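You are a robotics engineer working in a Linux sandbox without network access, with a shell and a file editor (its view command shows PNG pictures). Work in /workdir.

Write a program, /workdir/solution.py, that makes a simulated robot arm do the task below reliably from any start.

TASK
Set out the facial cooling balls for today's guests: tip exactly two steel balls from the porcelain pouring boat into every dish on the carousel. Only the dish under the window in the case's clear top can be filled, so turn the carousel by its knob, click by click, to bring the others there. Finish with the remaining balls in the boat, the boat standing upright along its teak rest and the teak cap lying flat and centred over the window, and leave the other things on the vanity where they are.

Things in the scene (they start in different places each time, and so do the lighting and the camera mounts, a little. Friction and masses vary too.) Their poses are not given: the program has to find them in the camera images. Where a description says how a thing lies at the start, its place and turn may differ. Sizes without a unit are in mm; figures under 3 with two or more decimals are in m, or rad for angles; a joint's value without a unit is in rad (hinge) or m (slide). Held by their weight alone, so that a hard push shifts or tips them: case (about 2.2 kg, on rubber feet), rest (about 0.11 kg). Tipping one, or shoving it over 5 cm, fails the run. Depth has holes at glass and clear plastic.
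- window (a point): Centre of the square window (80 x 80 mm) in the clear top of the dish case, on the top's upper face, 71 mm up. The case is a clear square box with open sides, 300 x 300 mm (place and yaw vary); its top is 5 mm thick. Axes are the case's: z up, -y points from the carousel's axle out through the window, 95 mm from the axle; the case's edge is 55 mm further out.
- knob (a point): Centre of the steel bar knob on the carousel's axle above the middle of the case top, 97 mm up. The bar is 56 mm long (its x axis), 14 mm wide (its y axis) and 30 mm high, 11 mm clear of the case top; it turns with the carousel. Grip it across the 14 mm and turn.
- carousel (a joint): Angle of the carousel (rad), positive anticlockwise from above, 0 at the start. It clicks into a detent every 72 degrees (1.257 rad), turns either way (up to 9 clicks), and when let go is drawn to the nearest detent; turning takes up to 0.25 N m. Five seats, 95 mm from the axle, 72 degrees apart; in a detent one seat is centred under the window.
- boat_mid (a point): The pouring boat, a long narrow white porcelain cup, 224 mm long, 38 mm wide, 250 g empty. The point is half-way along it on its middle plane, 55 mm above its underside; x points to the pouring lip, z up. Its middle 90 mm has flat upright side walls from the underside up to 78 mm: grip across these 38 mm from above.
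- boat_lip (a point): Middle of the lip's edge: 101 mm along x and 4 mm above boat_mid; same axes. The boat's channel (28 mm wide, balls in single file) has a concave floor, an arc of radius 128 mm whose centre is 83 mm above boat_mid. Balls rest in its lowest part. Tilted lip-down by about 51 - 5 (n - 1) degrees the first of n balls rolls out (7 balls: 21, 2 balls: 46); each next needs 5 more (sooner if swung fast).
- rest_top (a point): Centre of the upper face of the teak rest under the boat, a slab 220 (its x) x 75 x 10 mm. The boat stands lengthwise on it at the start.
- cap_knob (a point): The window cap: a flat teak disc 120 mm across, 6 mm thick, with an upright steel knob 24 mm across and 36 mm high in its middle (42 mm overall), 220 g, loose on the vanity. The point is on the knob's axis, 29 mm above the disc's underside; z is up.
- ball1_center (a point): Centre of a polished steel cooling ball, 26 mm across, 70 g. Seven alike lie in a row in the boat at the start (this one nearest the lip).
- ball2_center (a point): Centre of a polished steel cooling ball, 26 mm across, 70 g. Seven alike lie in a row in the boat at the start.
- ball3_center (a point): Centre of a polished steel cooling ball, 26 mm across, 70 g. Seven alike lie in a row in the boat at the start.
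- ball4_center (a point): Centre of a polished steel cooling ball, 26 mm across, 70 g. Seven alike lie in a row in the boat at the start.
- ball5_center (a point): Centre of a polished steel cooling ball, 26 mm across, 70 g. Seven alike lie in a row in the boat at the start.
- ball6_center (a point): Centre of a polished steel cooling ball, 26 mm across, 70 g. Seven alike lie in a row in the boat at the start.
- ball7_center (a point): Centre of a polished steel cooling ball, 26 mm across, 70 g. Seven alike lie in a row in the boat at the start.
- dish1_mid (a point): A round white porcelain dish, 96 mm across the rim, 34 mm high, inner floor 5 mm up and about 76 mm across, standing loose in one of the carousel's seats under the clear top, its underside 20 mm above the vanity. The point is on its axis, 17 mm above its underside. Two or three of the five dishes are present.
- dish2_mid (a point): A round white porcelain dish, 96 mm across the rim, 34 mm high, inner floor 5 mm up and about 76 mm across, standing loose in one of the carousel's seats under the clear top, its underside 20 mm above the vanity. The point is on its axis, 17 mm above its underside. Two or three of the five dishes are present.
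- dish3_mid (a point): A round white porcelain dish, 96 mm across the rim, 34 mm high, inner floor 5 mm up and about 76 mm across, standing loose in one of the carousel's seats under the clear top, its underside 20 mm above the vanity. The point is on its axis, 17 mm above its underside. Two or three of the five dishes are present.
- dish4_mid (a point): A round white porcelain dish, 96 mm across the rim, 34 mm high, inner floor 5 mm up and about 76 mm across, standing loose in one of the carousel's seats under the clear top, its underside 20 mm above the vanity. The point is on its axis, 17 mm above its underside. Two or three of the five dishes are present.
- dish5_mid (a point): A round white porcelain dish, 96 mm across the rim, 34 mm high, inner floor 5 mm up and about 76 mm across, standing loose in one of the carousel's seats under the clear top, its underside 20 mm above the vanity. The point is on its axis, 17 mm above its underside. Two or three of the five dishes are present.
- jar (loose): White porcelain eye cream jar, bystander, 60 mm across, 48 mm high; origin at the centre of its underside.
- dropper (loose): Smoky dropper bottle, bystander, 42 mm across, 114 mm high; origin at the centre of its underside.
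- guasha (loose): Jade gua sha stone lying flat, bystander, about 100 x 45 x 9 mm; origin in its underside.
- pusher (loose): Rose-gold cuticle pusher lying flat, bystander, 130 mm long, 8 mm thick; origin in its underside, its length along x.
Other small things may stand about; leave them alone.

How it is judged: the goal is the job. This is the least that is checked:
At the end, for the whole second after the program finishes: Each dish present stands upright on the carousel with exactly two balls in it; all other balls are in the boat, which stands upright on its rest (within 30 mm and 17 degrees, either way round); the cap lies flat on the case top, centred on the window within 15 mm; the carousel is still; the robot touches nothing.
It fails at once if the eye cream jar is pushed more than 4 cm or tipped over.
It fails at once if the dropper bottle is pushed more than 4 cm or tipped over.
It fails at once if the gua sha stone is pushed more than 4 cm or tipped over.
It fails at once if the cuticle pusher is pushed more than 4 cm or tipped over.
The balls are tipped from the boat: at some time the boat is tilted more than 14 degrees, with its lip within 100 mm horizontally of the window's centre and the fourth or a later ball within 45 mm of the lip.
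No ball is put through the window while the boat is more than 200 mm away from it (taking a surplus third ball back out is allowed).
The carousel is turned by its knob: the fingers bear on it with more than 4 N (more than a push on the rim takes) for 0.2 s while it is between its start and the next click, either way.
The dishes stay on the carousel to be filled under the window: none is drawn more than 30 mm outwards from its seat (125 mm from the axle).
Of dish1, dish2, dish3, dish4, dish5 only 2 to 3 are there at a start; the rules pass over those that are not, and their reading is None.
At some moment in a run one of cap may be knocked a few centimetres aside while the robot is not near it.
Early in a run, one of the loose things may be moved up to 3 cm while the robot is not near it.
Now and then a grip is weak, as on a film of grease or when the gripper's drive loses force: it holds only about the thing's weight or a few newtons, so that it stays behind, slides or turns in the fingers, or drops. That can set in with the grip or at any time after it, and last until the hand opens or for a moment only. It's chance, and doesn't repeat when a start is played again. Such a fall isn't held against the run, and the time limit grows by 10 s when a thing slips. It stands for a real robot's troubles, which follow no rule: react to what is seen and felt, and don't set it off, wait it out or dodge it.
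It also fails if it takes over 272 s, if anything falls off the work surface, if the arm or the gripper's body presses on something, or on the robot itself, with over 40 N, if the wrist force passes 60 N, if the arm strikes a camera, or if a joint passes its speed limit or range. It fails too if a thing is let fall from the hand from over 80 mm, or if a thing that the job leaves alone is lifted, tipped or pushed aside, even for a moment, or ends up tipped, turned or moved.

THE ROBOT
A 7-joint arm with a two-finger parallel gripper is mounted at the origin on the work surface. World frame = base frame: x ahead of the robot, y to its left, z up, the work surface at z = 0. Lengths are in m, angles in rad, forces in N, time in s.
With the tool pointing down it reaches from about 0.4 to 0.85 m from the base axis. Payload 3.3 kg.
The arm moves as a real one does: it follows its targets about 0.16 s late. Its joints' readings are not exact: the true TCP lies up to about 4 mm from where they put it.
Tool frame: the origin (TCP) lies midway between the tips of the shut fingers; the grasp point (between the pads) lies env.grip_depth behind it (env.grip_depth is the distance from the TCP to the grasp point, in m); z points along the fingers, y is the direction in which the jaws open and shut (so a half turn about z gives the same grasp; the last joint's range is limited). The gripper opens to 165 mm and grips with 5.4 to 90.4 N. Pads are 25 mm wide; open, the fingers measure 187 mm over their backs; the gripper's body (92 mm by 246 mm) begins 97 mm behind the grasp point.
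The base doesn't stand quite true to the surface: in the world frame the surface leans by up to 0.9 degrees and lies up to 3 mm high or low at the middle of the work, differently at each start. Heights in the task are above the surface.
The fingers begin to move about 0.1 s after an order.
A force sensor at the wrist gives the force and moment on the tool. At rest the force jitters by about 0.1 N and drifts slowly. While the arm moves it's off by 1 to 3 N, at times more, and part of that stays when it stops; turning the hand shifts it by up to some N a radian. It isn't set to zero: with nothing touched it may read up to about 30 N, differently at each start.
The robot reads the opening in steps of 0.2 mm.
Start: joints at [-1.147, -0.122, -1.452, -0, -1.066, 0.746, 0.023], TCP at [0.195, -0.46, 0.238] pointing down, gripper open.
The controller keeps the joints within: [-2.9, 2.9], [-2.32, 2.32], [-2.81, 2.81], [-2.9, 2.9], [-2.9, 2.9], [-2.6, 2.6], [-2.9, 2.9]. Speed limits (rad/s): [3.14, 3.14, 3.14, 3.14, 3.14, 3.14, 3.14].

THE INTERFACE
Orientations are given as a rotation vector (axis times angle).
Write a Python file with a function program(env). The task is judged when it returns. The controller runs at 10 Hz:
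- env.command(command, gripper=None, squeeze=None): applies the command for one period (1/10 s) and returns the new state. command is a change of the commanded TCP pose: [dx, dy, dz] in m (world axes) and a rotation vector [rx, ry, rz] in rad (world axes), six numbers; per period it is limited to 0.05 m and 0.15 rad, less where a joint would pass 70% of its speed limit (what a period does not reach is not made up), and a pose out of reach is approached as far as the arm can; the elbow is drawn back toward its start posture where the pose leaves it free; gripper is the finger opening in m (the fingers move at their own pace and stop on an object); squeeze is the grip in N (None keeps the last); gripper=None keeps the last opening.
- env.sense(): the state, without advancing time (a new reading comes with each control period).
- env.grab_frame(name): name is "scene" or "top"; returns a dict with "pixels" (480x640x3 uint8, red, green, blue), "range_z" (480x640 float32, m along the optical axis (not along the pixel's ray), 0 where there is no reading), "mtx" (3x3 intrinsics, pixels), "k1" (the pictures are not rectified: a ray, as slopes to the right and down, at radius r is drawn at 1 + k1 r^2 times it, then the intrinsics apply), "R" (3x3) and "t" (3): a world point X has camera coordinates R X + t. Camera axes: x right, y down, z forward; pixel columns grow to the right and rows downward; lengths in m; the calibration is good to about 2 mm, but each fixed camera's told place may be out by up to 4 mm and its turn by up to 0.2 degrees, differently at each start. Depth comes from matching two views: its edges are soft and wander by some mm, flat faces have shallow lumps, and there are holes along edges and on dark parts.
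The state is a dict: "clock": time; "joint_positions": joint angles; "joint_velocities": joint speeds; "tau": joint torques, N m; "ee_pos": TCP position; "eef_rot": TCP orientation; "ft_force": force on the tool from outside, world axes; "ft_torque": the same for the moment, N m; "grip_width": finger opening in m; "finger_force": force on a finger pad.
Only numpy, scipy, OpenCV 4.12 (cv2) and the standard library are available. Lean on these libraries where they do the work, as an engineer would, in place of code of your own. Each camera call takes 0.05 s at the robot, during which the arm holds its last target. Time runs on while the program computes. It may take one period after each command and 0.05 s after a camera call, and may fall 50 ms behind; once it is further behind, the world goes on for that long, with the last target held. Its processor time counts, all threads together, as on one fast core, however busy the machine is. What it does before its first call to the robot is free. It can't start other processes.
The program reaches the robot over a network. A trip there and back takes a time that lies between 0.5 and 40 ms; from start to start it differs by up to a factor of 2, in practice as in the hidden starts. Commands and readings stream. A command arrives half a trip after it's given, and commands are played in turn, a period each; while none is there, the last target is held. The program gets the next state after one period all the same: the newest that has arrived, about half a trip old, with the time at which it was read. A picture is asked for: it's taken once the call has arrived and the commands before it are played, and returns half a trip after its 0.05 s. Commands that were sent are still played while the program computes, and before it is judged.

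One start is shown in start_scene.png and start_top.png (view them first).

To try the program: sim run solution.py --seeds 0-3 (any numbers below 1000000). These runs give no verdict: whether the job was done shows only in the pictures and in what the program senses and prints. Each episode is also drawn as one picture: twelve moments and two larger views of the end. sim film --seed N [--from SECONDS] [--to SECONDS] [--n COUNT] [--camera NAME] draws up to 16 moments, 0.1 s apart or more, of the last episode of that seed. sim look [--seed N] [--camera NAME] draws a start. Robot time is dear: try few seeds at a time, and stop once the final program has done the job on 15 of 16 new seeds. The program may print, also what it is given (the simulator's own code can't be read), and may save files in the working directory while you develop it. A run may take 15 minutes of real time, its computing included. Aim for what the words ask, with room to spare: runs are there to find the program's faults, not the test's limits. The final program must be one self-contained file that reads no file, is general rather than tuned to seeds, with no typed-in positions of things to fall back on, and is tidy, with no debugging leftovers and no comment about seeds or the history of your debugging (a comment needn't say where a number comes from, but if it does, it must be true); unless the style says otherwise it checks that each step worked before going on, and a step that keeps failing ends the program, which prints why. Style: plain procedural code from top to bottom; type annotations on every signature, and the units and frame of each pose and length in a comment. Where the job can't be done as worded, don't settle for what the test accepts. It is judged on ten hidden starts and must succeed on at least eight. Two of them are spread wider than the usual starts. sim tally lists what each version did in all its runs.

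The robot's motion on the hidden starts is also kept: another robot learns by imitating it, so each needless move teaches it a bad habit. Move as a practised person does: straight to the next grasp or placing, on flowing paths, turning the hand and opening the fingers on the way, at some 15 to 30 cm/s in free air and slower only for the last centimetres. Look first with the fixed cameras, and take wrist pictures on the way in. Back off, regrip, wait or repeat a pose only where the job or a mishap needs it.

```bash
cd /workdir; ls -la; sim --help; nproc; python3 -V
```

View /workdir/start_scene.png

View /workdir/start_top.png

```text
total 868
drwxr-xr-x  3 agent agent   4096 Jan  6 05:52 .
drwxr-xr-x 23 root  root    4096 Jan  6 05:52 ..
drwxr-xr-x  2 agent agent   4096 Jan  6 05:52 pics
-rw-r--r--  1 agent agent 414316 Jan  1  1970 start_scene.png
-rw-r--r--  1 agent agent 456182 Jan  1  1970 start_top.png
usage: sim [-h] {run,look,film,tally} ...

positional arguments:
  {run,look,film,tally}

options:
  -h, --help            show this help message and exit
4
Python 3.13.15
```

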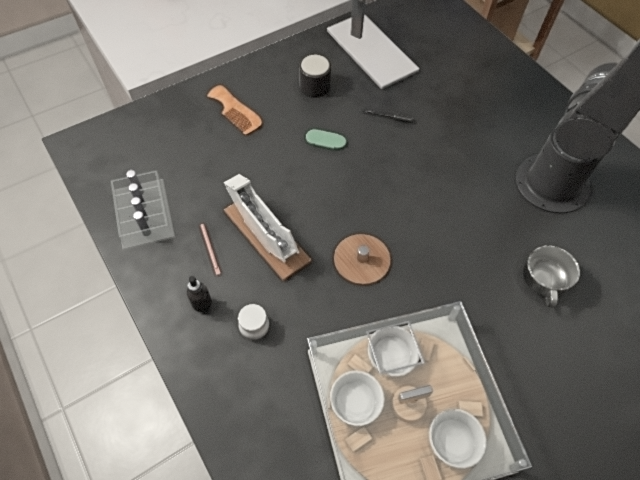

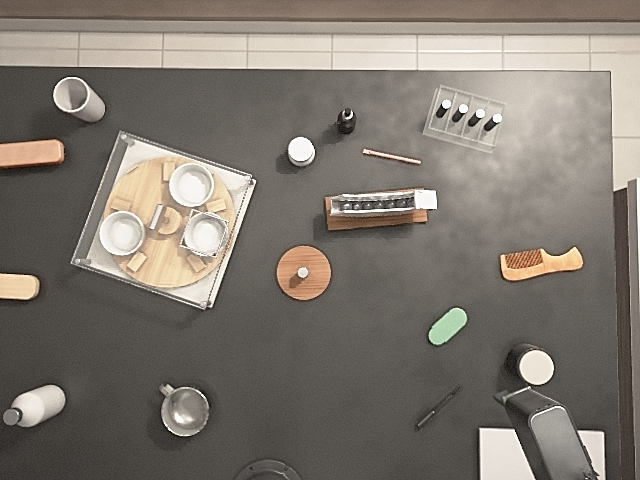

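```bash
cd /workdir; for c in run look film tally; do sim $c --help; done; ls pics; sim tally; python3 -c "import cv2,scipy,numpy;print(cv2.__version__,scipy.__version__,numpy.__version__)"; python3 -c "import matplotlib"; time sim look --seed 1
```

```text
usage: sim run [-h] [--seeds SEEDS] [--film] program

positional arguments:
  program

options:
  -h, --help     show this help message and exit
  --seeds SEEDS
  --film
usage: sim look [-h] [--seed SEED] [--camera CAMERA]

options:
  -h, --help       show this help message and exit
  --seed SEED
  --camera CAMERA
usage: sim film [-h] [--seed SEED] [--from START] [--to STOP] [--n N]
                [--camera CAMERA]

options:
  -h, --help       show this help message and exit
  --seed SEED
  --from START
  --to STOP
  --n N
  --camera CAMERA
usage: sim tally [-h] [program]

positional arguments:
  program

options:
  -h, --help  show this help message and exit
no runs yet
4.12.0 1.16.1 2.3.5
picture: /workdir/pics/look_1.png
Traceback (most recent call last):
  File "<string>", line 1, in <module>
    import matplotlib
ModuleNotFoundError: No module named 'matplotlib'

real	0m5.044s
user	0m0.043s
sys	0m0.012s
```

```bash
cd /workdir; mkdir -p data; cat > cap.py <<'E'
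import numpy as np, pickle, time, os
def program(env):
    s=env.sense()
    d={'s':s,'gd':env.grip_depth}
    for n in ('scene','top'):
        d[n]=[env.grab_frame(n) for _ in range(3)]
    k=len(os.listdir('data'))
    print(s, env.grip_depth, [a for a in dir(env) if a[0]!='_'], os.getcwd())
    name='data/f%03d_%d.pkl'%(k,int(abs(d['top'][0]['t'][0])*1e6))
    print(name)
    pickle.dump(d,open(name,'wb'))
E
time sim run cap.py --seeds 0-3; ls data pics
```

View /workdir/pics/look_1.png

```text
seed 0: ran (1.73 s)
  peaks (forces smoothed over 0.04 s; joint_speed as a share of its limit): {'wrist_N': 0.07, 'joint_speed': 0.0}
  printed:
    {'clock': 0.0, 'joint_positions': array([-1.14507314e+00, -1.20157390e-01, -1.45442598e+00,  4.10156864e-05,
           -1.06708141e+00,  7.48252815e-01,  2.28004250e-02]), 'joint_velocities': array([-1.43228945e-03,  7.15581706e-05, -1.49298420e-03, -2.05876950e-04,
           -2.06005487e-04,  1.95483959e-03,  8.77081446e-05]), 'tau': array([-9.66127941e-02, -2.20671731e+01,  2.65222460e+01, -1.64203636e+00,
            2.53543471e+00, -3.98840849e-04,  1.47078253e-02]), 'ee_pos': array([ 0.19492328, -0.45792747,  0.23596731]), 'eef_rot': array([-1.72825581, -2.61538878, -0.00673415]), 'ft_force': array([ 2.7716616 ,  5.09256681, -8.51508593]), 'ft_torque': array([ 0.17941224, -0.17836259, -0.04997432]), 'finger_force': 0.0, 'grip_width': 0.165249} 0.0115 ['Unreachable', 'command', 'grab_frame', 'grip_depth', 'sense'] /workdir
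    data/f002_121775.pkl
seed 1: ran (1.7 s)
  peaks (forces smoothed over 0.04 s; joint_speed as a share of its limit): {'wrist_N': 0.07, 'joint_speed': 0.0}
  printed:
    {'clock': 0.0, 'joint_positions': array([-1.14671388e+00, -1.20140336e-01, -1.45446424e+00,  2.21535945e-05,
           -1.06707286e+00,  7.46857053e-01,  2.44587060e-02]), 'joint_velocities': array([-0.00100978,  0.00035735,  0.00046158,  0.00101469,  0.0002455 ,
            0.0010417 ,  0.00034485]), 'tau': array([  2.01595346, -22.14439091,  26.53852719,  -1.5180949 ,
             2.52663017,   0.03000037,   0.0276328 ]), 'ee_pos': array([ 0.1943748 , -0.45871873,  0.23593539]), 'eef_rot': array([-1.73320054, -2.61347611, -0.00558658]), 'ft_force': array([ 0.69356259, -5.02213546, -2.20024244]), 'ft_torque': array([-0.05869009, -0.01454163, -0.00080556]), 'finger_force': 0.0, 'grip_width': 0.165249} 0.0115 ['Unreachable', 'command', 'grab_frame', 'grip_depth', 'sense'] /workdir
    data/f000_101046.pkl
seed 2: ran (1.69 s)
  peaks (forces smoothed over 0.04 s; joint_speed as a share of its limit): {'wrist_N': 0.1, 'joint_speed': 0.0}
  printed:
    {'clock': 0.0, 'joint_positions': array([-1.14500935e+00, -1.20131990e-01, -1.45444135e+00,  4.35185875e-05,
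           -1.06710675e+00,  7.48341201e-01,  2.17943139e-02]), 'joint_velocities': array([ 8.06670143e-04,  1.16283951e-03,  3.43388883e-05, -1.56504588e-03,
            5.06171859e-04,  2.37498712e-04,  2.52992364e-04]), 'tau': array([-1.77277093e-01, -2.20497666e+01,  2.65048320e+01, -1.66951955e+00,
            2.54313198e+00, -5.25031776e-03, -2.29989984e-03]), 'ee_pos': array([ 0.19493258, -0.45786819,  0.23594432]), 'eef_rot': array([-1.72678531, -2.61620684, -0.00687104]), 'ft_force': array([-0.20932708, -1.77624278, -7.35192442]), 'ft_torque': array([-0.01745626,  0.11034526, -0.02740923]), 'finger_force': 0.0, 'grip_width': 0.165249} 0.0115 ['Unreachable', 'command', 'grab_frame', 'grip_depth', 'sense'] /workdir
    data/f001_134028.pkl
seed 3: ran (1.74 s)
  peaks (forces smoothed over 0.04 s; joint_speed as a share of its limit): {'wrist_N': 0.09, 'joint_speed': 0.0}
  printed:
    {'clock': 0.0, 'joint_positions': array([-1.14499512, -0.12011523, -1.45448494,  0.00183169, -1.0670593 ,
            0.74459461,  0.02329562]), 'joint_velocities': array([-5.01458219e-05,  1.45138782e-03, -9.50576298e-04, -3.66649020e-04,
           -1.82918740e-04, -8.54842743e-04,  7.52998978e-05]), 'tau': array([-3.74170875e-01, -2.24330846e+01,  2.65448102e+01, -1.30151711e+00,
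            2.50174051e+00,  8.93010635e-02,  1.78314538e-02]), 'ee_pos': array([ 0.19631391, -0.45880273,  0.23587191]), 'eef_rot': array([-1.73042916, -2.61869491, -0.00606411]), 'ft_force': array([2.45456655, 0.1055413 , 0.45464851]), 'ft_torque': array([ 0.0029353 , -0.03357427, -0.02470481]), 'finger_force': 0.0, 'grip_width': 0.165249} 0.0115 ['Unreachable', 'command', 'grab_frame', 'grip_depth', 'sense'] /workdir
    data/f003_110036.pkl
4 run
data:
f000_101046.pkl
f001_134028.pkl
f002_121775.pkl
f003_110036.pkl

pics:
look_1.png

real	0m12.220s
user	0m0.045s
sys	0m0.005s
```

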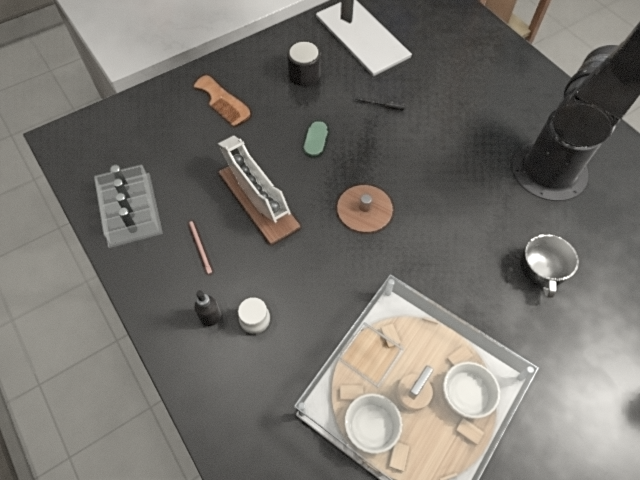

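```bash
cd /workdir; cat > cap.py <<'E'
import numpy as np, pickle
def program(env):
    d={'s':env.sense()}
    for n in ('scene','top'):
        d[n]=[env.grab_frame(n) for _ in range(3)]
    name='data/g_%d.pkl'%(int(abs(d['top'][0]['t'][0])*1e7))
    print(name)
    pickle.dump(d,open(name,'wb'))
E
mv data/f002* data/s0.pkl; mv data/f000* data/s1.pkl; mv data/f001* data/s2.pkl; mv data/f003* data/s3.pkl
sim run cap.py --seeds 4-15 > o.txt; python3 - <<'E'
import re,os
t=open('o.txt').read()
for s,f in re.findall(r'seed (\d+):.*?(data/g_\d+.pkl)',t,re.S): os.rename(f,f'data/s{s}.pkl')
import pickle,numpy as np,cv2
np.set_printoptions(precision=4,suppress=True)
D=[pickle.load(open(f'data/s{i}.pkl','rb')) for i in range(16)]
for n in('scene','top'):
  for d in D[:3]:
    f=d[n][0]; print(n,f['mtx'].ravel(),f['k1'],-f['R'].T@f['t'],f['R'][2])
  cv2.imwrite(f'pics/all_{n}.png',np.vstack([np.hstack([cv2.resize(D[4*r+c][n][0]['pixels'][:,:,::-1],(480,360),interpolation=cv2.INTER_AREA) for c in range(4)]) for r in range(4)]))
E
```

View /workdir/pics/all_top.png

View /workdir/pics/all_scene.png

```text
scene [549.3129   0.     317.5902   0.     549.3129 239.6302   0.       0.
   1.    ] 0.0414250079300486 [0.8436 0.3422 1.0484] [-0.2595 -0.4077 -0.8754]
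scene [549.3129   0.     317.5902   0.     549.3129 239.6302   0.       0.
   1.    ] 0.0414250079300486 [0.8577 0.3297 1.0014] [-0.2807 -0.4021 -0.8715]
scene [549.3129   0.     317.5902   0.     549.3129 239.6302   0.       0.
   1.    ] 0.0414250079300486 [0.8605 0.3447 1.0347] [-0.2597 -0.4228 -0.8682]
top [553.4305   0.     319.3643   0.     553.4305 238.5092   0.       0.
   1.    ] 0.021547542041491372 [ 0.4484 -0.1319  1.2208] [ 0.1065  0.0055 -0.9943]
top [553.4305   0.     319.3643   0.     553.4305 238.5092   0.       0.
   1.    ] 0.021547542041491372 [ 0.4485 -0.1109  1.2423] [ 0.1036 -0.0014 -0.9946]
top [553.4305   0.     319.3643   0.     553.4305 238.5092   0.       0.
   1.    ] 0.021547542041491372 [ 0.4394 -0.107   1.2432] [ 0.1132 -0.0148 -0.9935]
```

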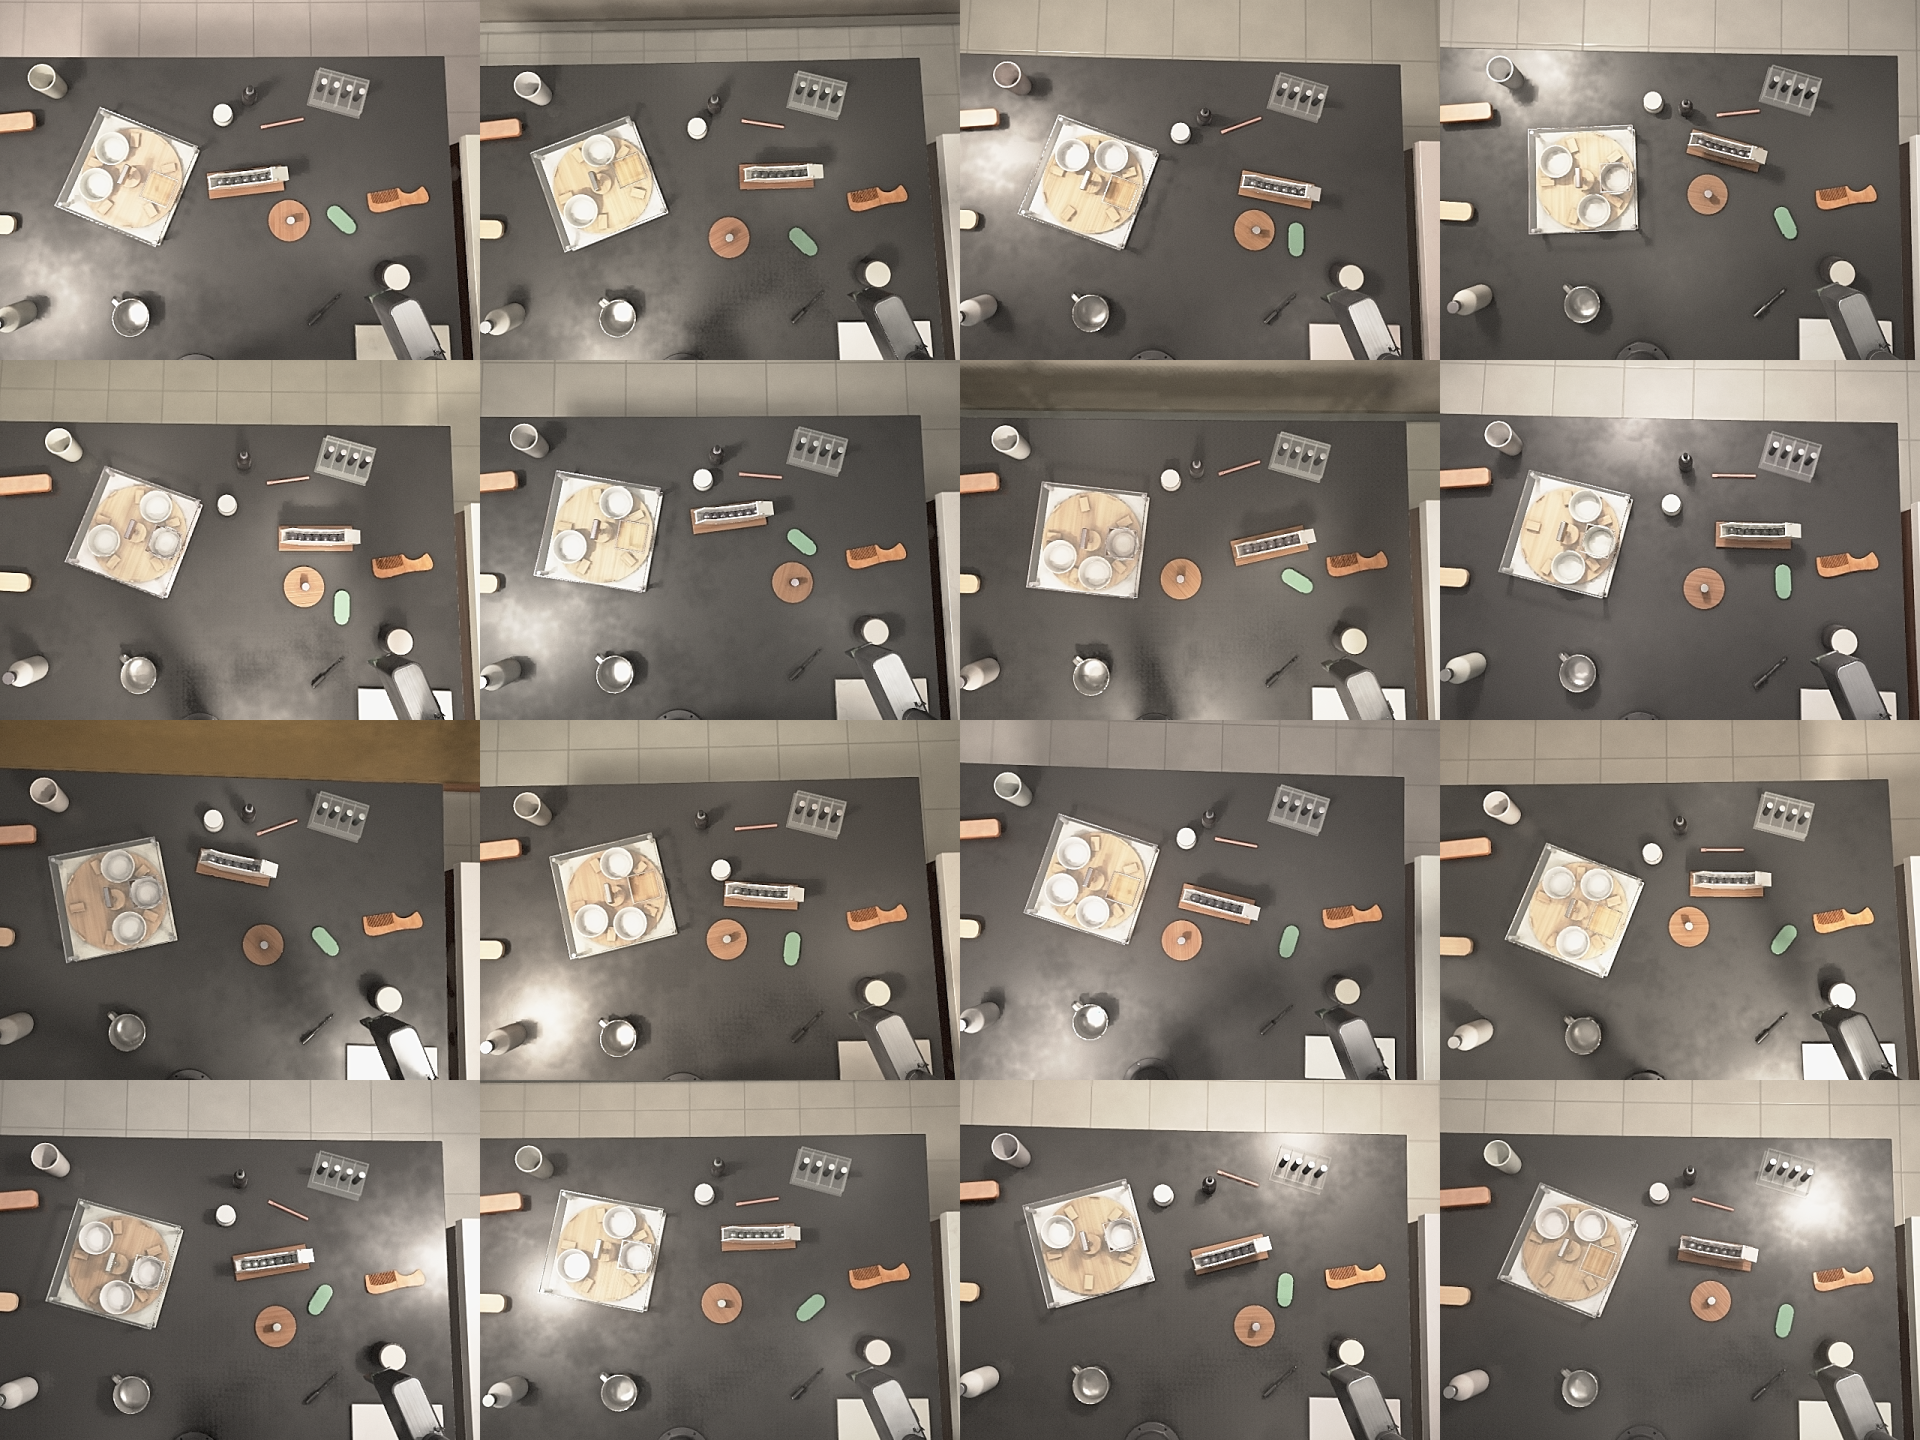

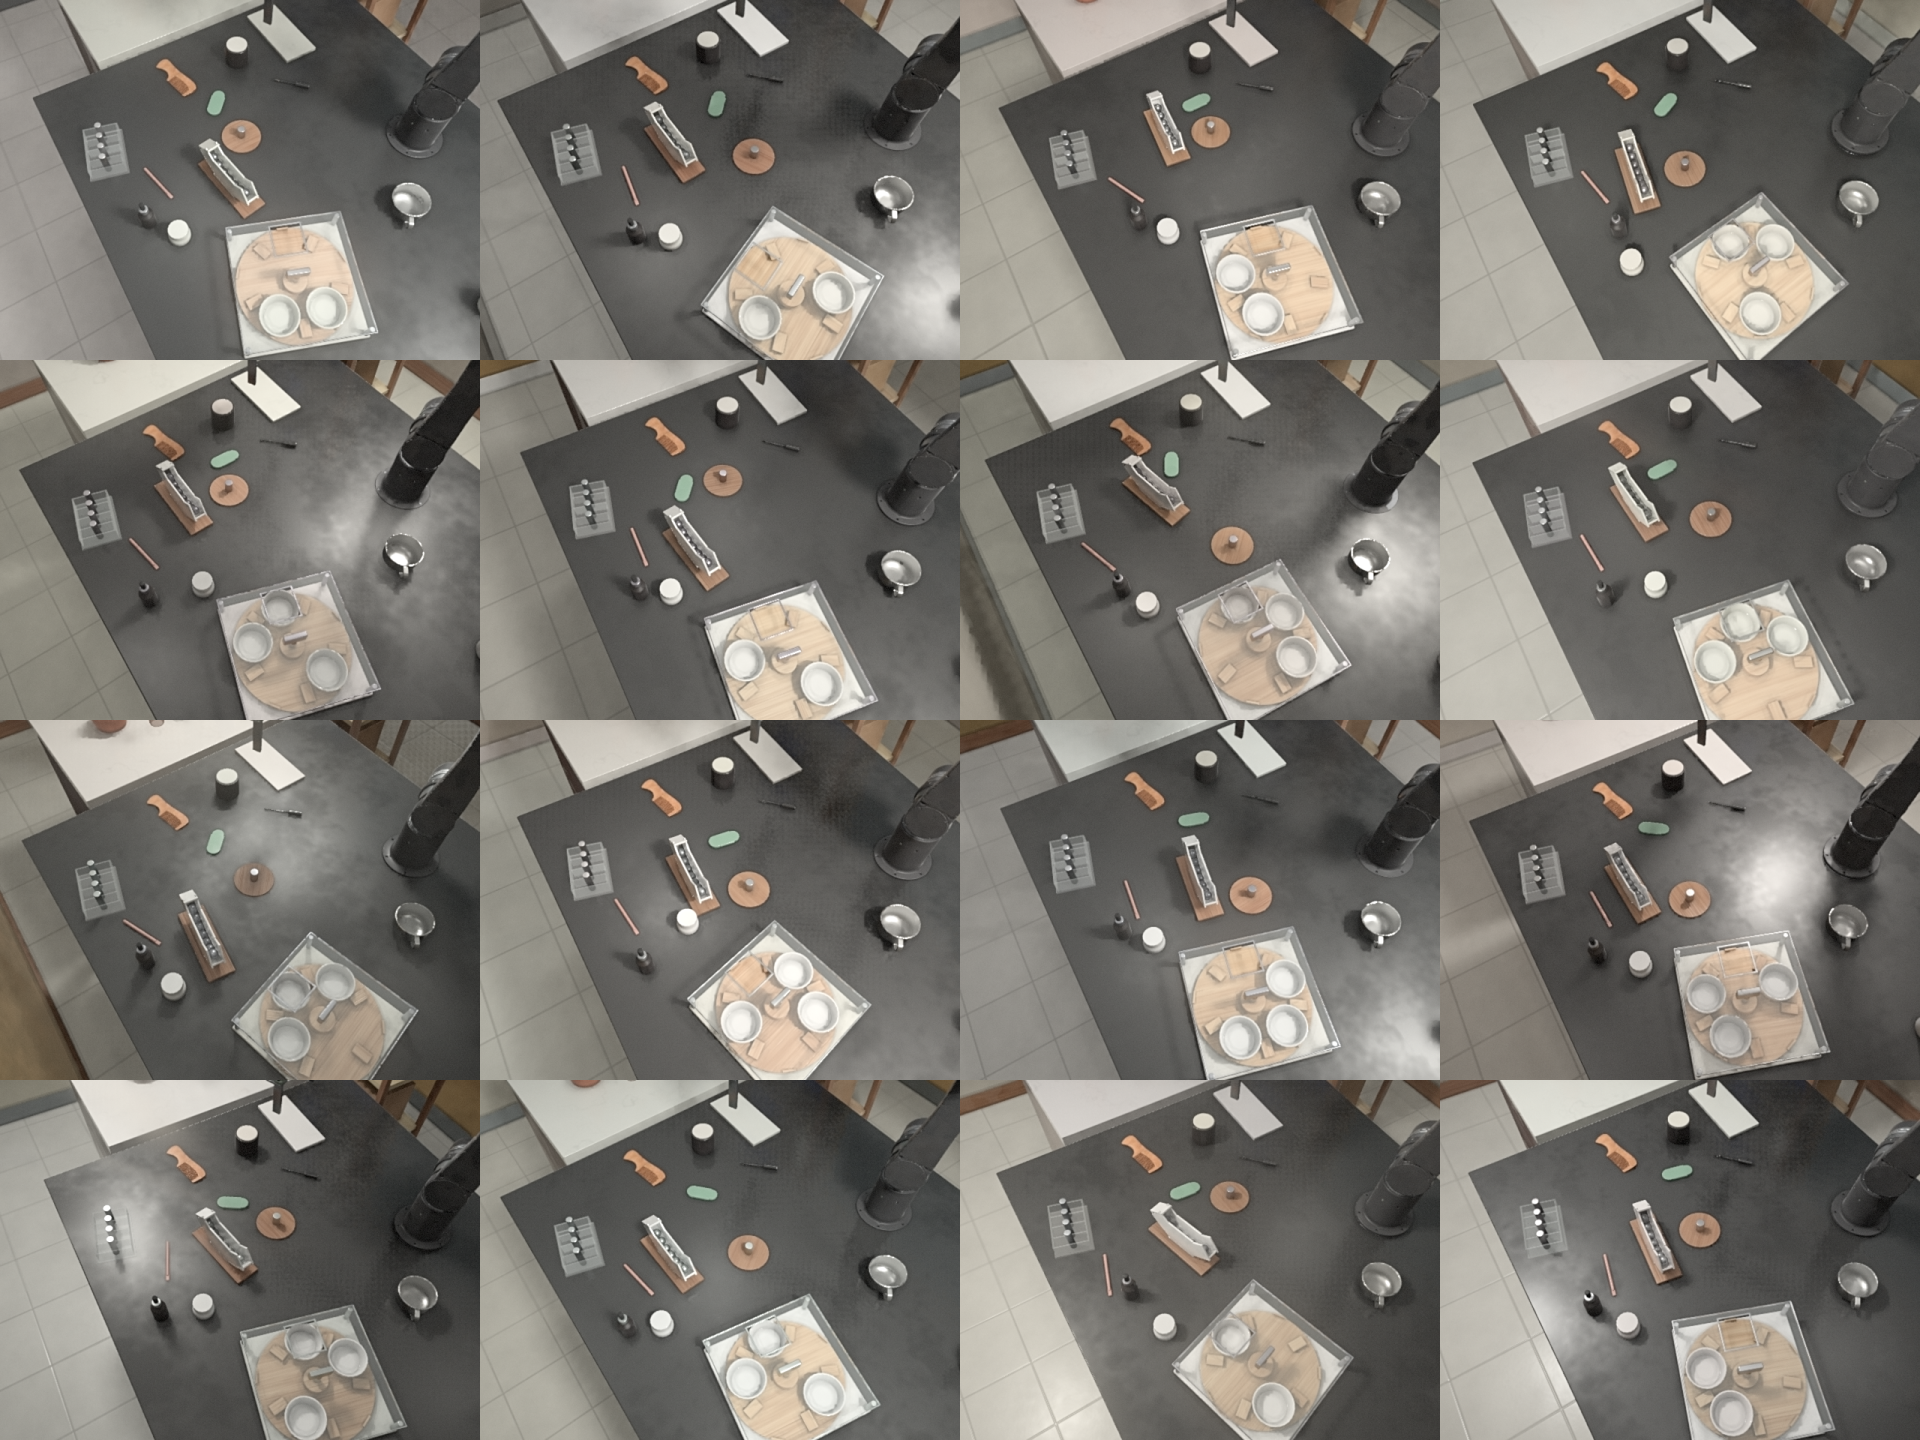

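```bash
cd /workdir; cat > u.py <<'E'
import pickle,numpy as np,cv2
np.set_printoptions(precision=4,suppress=True,linewidth=160)
def load(i): return pickle.load(open(f'data/s{i}.pkl','rb'))
def cloud(f):
    v,u=np.mgrid[:480,:640]; K=f['mtx']
    p=np.stack([(u-K[0,2])/K[0,0],(v-K[1,2])/K[1,1]],-1); q=p.copy()
    for _ in range(4): q=p/(1+f['k1']*(q**2).sum(-1,keepdims=True))
    z=f['range_z'][...,None]
    X=(np.concatenate([q*z,z],-1)-f['t'])@f['R']
    X[f['range_z']==0]=np.nan
    return X
def proj(f,X):
    c=X@f['R'].T+f['t']; q=c[...,:2]/c[...,2:]; q=q*(1+f['k1']*(q**2).sum(-1,keepdims=True))
    K=f['mtx']; return q*[K[0,0],K[1,1]]+K[:2,2]
def hcol(X,lo=-.01,hi=.12):
    z=X[...,2]; im=cv2.applyColorMap(np.clip((np.nan_to_num(z)-lo)/(hi-lo)*255,0,255).astype('u1'),cv2.COLORMAP_TURBO); im[np.isnan(z)]=0; return im
E
python3 - <<'E'
from u import *
d=load(4)
rows=[]
for n,b in (('top',(80,120,500,340)),('scene',(180,120,540,480))):
    f=d[n][0]; X=cloud(f)
    a=f['pixels'][b[1]:b[3],b[0]:b[2],::-1]; h=hcol(X)[b[1]:b[3],b[0]:b[2]]
    if n=='top': im=cv2.resize(np.vstack([a,h]),None,fx=3.5,fy=3.5,interpolation=cv2.INTER_CUBIC)
    else: im=cv2.resize(np.hstack([a,h]),None,fx=2.6,fy=2.6,interpolation=cv2.INTER_CUBIC)
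    cv2.imwrite(f'pics/z_{n}.png',im)
    print(np.nanstd(X[...,2]-cloud(d[n][1])[...,2]), np.nanmedian(abs(X[...,2]-cloud(d[n][1])[...,2])))
E
```

View /workdir/pics/z_top.png

View /workdir/pics/z_scene.png

```text
0.006055467095688402 0.0031301878444439457
0.005556543994106963 0.0026546819300345944
```

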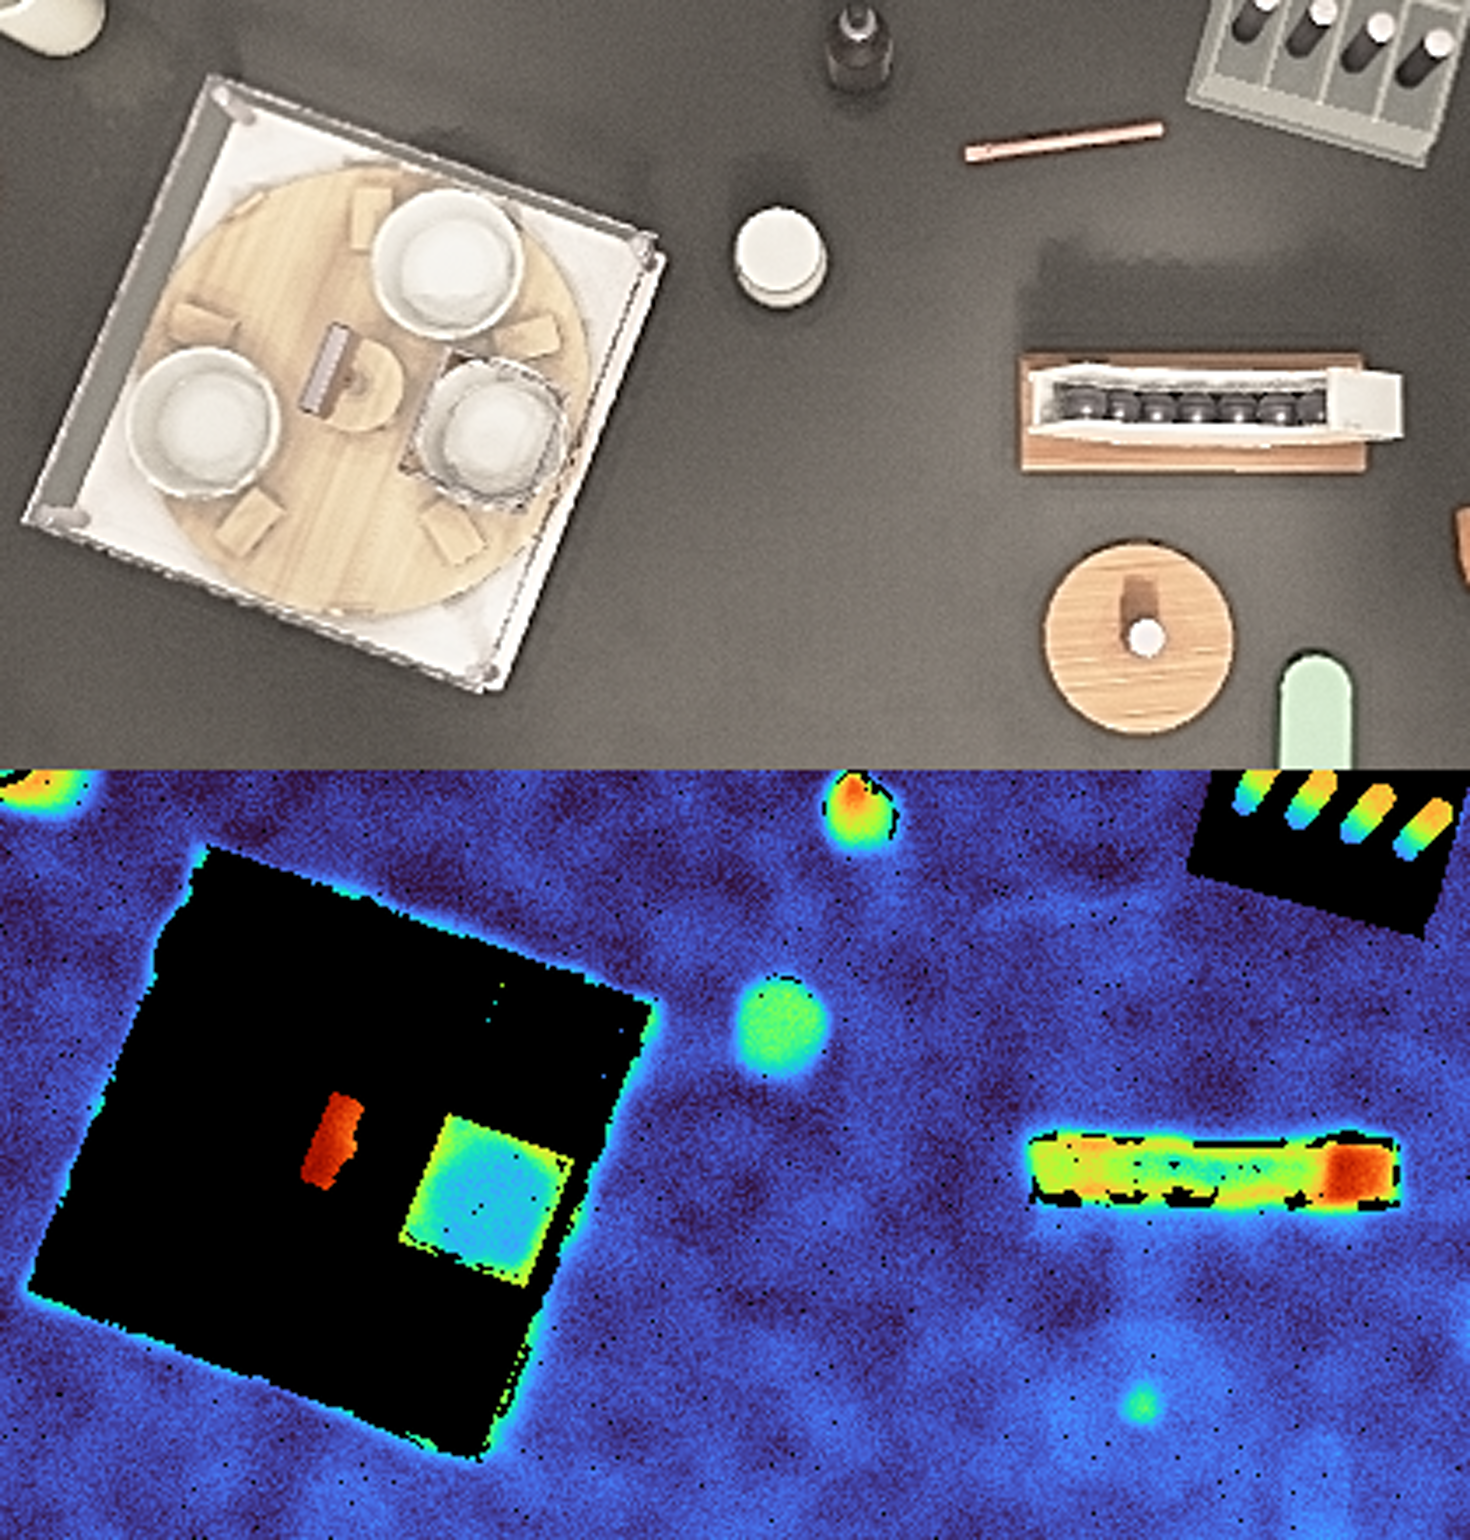

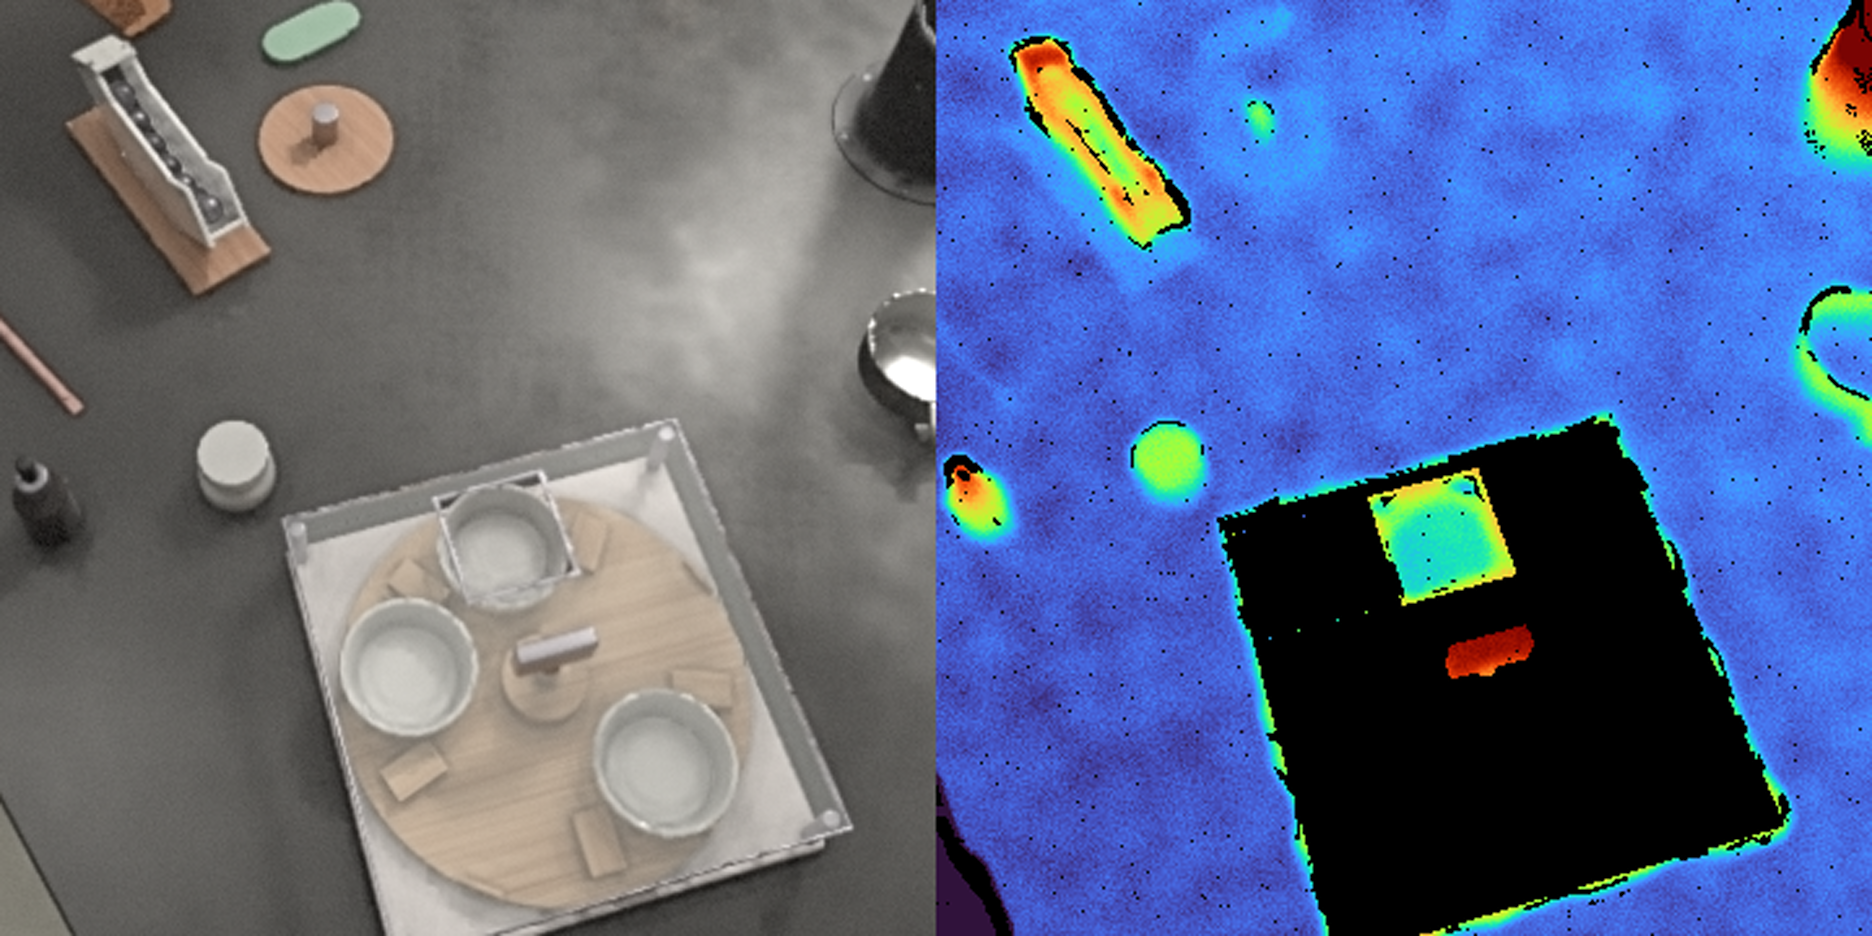

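```bash
cd /workdir; cat > p1.py <<'E'
from u import *
from scipy import ndimage as ni
def plane(X):
    P=X[::4,::4].reshape(-1,3); P=P[np.isfinite(P[:,2])]
    P=P[(P[:,0]>.2)&(P[:,0]<.8)&(abs(P[:,1])<.5)&(abs(P[:,2])<.03)]
    A=np.c_[P[:,:2],np.ones(len(P))]; k=np.ones(len(P),bool)
    for t in(.012,.007,.006,.006):
        c=np.linalg.lstsq(A[k],P[k,2],rcond=None)[0]; k=abs(A@c-P[:,2])<t
    return c
def ortho(f,c,h,x0,y0,yaw,w,hh,res=.001):
    v,u=np.mgrid[:hh,:w]; a=(u-w/2)*res; b=-(v-hh/2)*res
    x=x0+a*np.cos(yaw)-b*np.sin(yaw); y=y0+a*np.sin(yaw)+b*np.cos(yaw)
    p=proj(f,np.stack([x,y,c[0]*x+c[1]*y+c[2]+h],-1)).astype('f4')
    return cv2.remap(f['pixels'],p,None,cv2.INTER_CUBIC)[...,::-1]
def onplane(f,c,uv,h):
    K=f['mtx']; p=(uv-K[:2,2])/K[0,0]; q=p.copy()
    for _ in range(4): q=p/(1+f['k1']*(q**2).sum(-1,keepdims=True))
    d=np.c_[q,np.ones(len(q))]@f['R']; o=-f['R'].T@f['t']; n=np.array([-c[0],-c[1],1])
    return o+d*((c[2]+h-n@o)/(d@n))[:,None]
if __name__=='__main__':
  prof=[]; ims=[]
  for i in range(16):
    d=load(i)
    for n in('top','scene'):
        f=d[n][0]; X=cloud(f); c=plane(X); H=X[...,2]-X[...,:2]@c[:2]-c[2]
        hsv=cv2.cvtColor(f['pixels'],cv2.COLOR_RGB2HSV)
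        m=(hsv[...,1]>65)&(hsv[...,0]<18)&(hsv[...,0]>3)&(H<.03)|(hsv[...,1]>65)&(hsv[...,0]<18)&(hsv[...,0]>3)&np.isnan(H)
        L,N=ni.label(m); out=[]
        for k,s in enumerate(ni.find_objects(L),1):
            v,u=np.nonzero(L==k)
            if len(v)<200: continue
            P=onplane(f,c,np.c_[u,v].astype(float),.008)
            r=cv2.minAreaRect((P[:,:2]*1000).astype('f4'))
            if 110<min(r[1])<130 and max(r[1])<130: out.append(('cap',np.round(r[0],1),np.round(r[1])))
            if 200<max(r[1])<240 and min(r[1])<95: out.append(('rest',np.round(r[0],1),np.round(r[1]),round(r[2],1))); rest=r
        print(i,n,np.round([c[0]*57.3,c[1]*57.3,1000*(c@[.55,0,1])],2),*[' '.join(map(str,o)) for o in out])
        if n=='top':
            yaw=np.radians(rest[2]+(0 if rest[1][0]>rest[1][1] else 90)); 
            if np.sin(yaw)<0: yaw+=np.pi
            ims.append(ortho(f,c,.085,rest[0][0]/1000,rest[0][1]/1000,yaw,450,180,.001/1.5))
  cv2.imwrite('pics/o.png',np.vstack([np.hstack(ims[4*r:4*r+4]) for r in range(4)]))
E
python3 p1.py
```

View /workdir/pics/o.png

```text
0 top [0.04 0.55 6.55] rest [ 543.9 -142.1] [231.  61.] 87.5 cap [ 456.2 -267.1] [126. 125.]
0 scene [-0.22  0.62  2.89] cap [ 447.7 -265.6] [121. 119.] rest [ 565.2 -143.6] [ 75. 228.] 7.7
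1 top [-0.79  0.18 -3.81] rest [ 584.3 -282.8] [ 84. 229.] 0.5 cap [ 403.6 -137.2] [124. 125.]
1 scene [-0.76  0.08 -2.92] rest [ 588.3 -286.2] [ 83. 230.] 0.7 cap [ 409.7 -140.6] [126. 124.]
2 top [ 0.22  0.55 -0.44] rest [ 553.6 -357.5] [233.  85.] 79.8 cap [ 431.5 -289.5] [126. 125.]
2 scene [ 0.21  0.79 -3.87] rest [ 548.3 -352.6] [235.  83.] 80.4 cap [ 427.6 -284. ] [127. 124.]
3 top [ 0.8   0.08 -1.09] rest [ 682.2 -235.5] [212.  13.] 77.0 rest [ 622.  -225.6] [230.  38.] 76.1 cap [ 512.8 -179.9] [125. 125.]
3 scene [ 0.89  0.11 -5.66] rest [-329.8 -400.3] [225.  59.] 30.1 rest [ 647.9 -227.7] [230.  82.] 77.1 cap [ 514.5 -177.1] [127. 123.]
4 top [-0.61 -0.18 -0.73] rest [ 588.6 -335.4] [ 82. 233.] 0.7 cap [ 442.9 -297.2] [123. 124.]
4 scene [-0.62 -0.14  6.15] cap [ 451.8 -291. ] [118. 118.] rest [ 595.1 -324.4] [ 77. 223.] 1.4
5 top [-0.06  0.73  6.14] rest [ 631.5 -149.8] [ 82. 228.] 6.4 cap [ 436.2 -332.8] [123. 125.]
5 scene [-0.09  0.63  2.61] cap [ 441.4 -329.9] [118. 116.] rest [ 638.2 -146.4] [ 77. 221.] 7.3
6 top [-0.57 -0.11  2.73] rest [ 564.8 -332.7] [ 84. 229.] 13.5 cap [463.  -73.4] [125. 126.]
6 scene [-0.57  0.14  3.06] rest [ 570.5 -328.7] [ 85. 230.] 13.8 cap [471.1 -68.4] [121. 125.]
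7 top [0.51 0.61 2.33] rest [ 588.6 -315.8] [ 78. 227.] 0.2 cap [ 432.1 -174. ] [124. 124.]
7 scene [0.32 0.7  3.52] rest [ 592.6 -309.2] [222.  76.] 89.9 cap [ 431.4 -169.9] [125. 123.]
8 top [-0.31 -0.08  2.27] rest [ 666.3 -114.1] [230.  83.] 79.0 cap [ 441.5 -203.3] [126. 125.]
8 scene [-0.21 -0.26  1.52] rest [ 676.3 -108.1] [220.  71.] 81.7
9 top [-0.55 -0.27 -6.66] cap [ 463.5 -136.1] [127. 127.]
9 scene [-0.52 -0.14 -2.84] rest [ 607.8 -234.5] [ 72. 230.] 9.2 cap [ 457.8 -132.3] [125. 123.]
10 top [-0.6   0.43 -0.63] rest [ 539.9 -180.5] [229.  85.] 77.8 cap [429.2 -77.8] [125. 125.]
10 scene [-0.4   0.41 -3.56] cap [-274.5 -456.1] [123. 128.] rest [-342.3 -376.1] [225.  25.] 31.0 rest [ 543.4 -176.7] [223.  77.] 77.6 cap [431.9 -75.3] [120. 123.]
11 top [ 0.21 -0.35 -4.48] rest [ 619.2 -244.5] [231.  84.] 87.8 cap [ 493.9 -128.1] [126. 125.]
11 scene [ 0.21 -0.35 -4.12] rest [ 624.2 -242.6] [231.  82.] 89.0 cap [ 501.  -129.2] [121. 117.]
12 top [ 0.67 -0.29 -5.65] rest [ 568.2 -216.2] [ 83. 229.] 9.9 cap [ 379.7 -229.8] [126. 124.]
12 scene [ 0.68 -0.57 -0.09] cap [ 380.4 -227.6] [126. 118.]
13 top [-0.39  0.22  6.43] rest [ 612.2 -230.3] [ 36. 226.] 1.5 cap [ 441.2 -117.9] [124. 123.]
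13 scene [-0.44  0.11  2.06] cap [ 441.3 -114.8] [117. 111.] rest [ 643.3 -225.3] [ 72. 223.] 6.3
14 top [ 0.39 -0.41 -7.25] rest [ 602.1 -199.7] [ 24. 225.] 17.4 rest [ 540.5 -218.6] [ 24. 229.] 15.1 cap [ 359.3 -288. ] [125. 124.]
14 scene [ 0.43 -0.21 -2.32] rest [-338.5 -383.3] [222.  24.] 30.3 cap [ 363.2 -282.6] [127. 122.] rest [ 575.4 -205.5] [ 72. 222.] 16.2
15 top [0.08 0.72 2.6 ] rest [ 559.1 -202.2] [226.  37.] 82.7 cap [ 441.6 -192.6] [123. 126.]
15 scene [ 0.22  0.83 -2.77] cap [ 439.8 -190. ] [124. 119.] rest [ 580.7 -202. ] [222.  75.] 81.2
```

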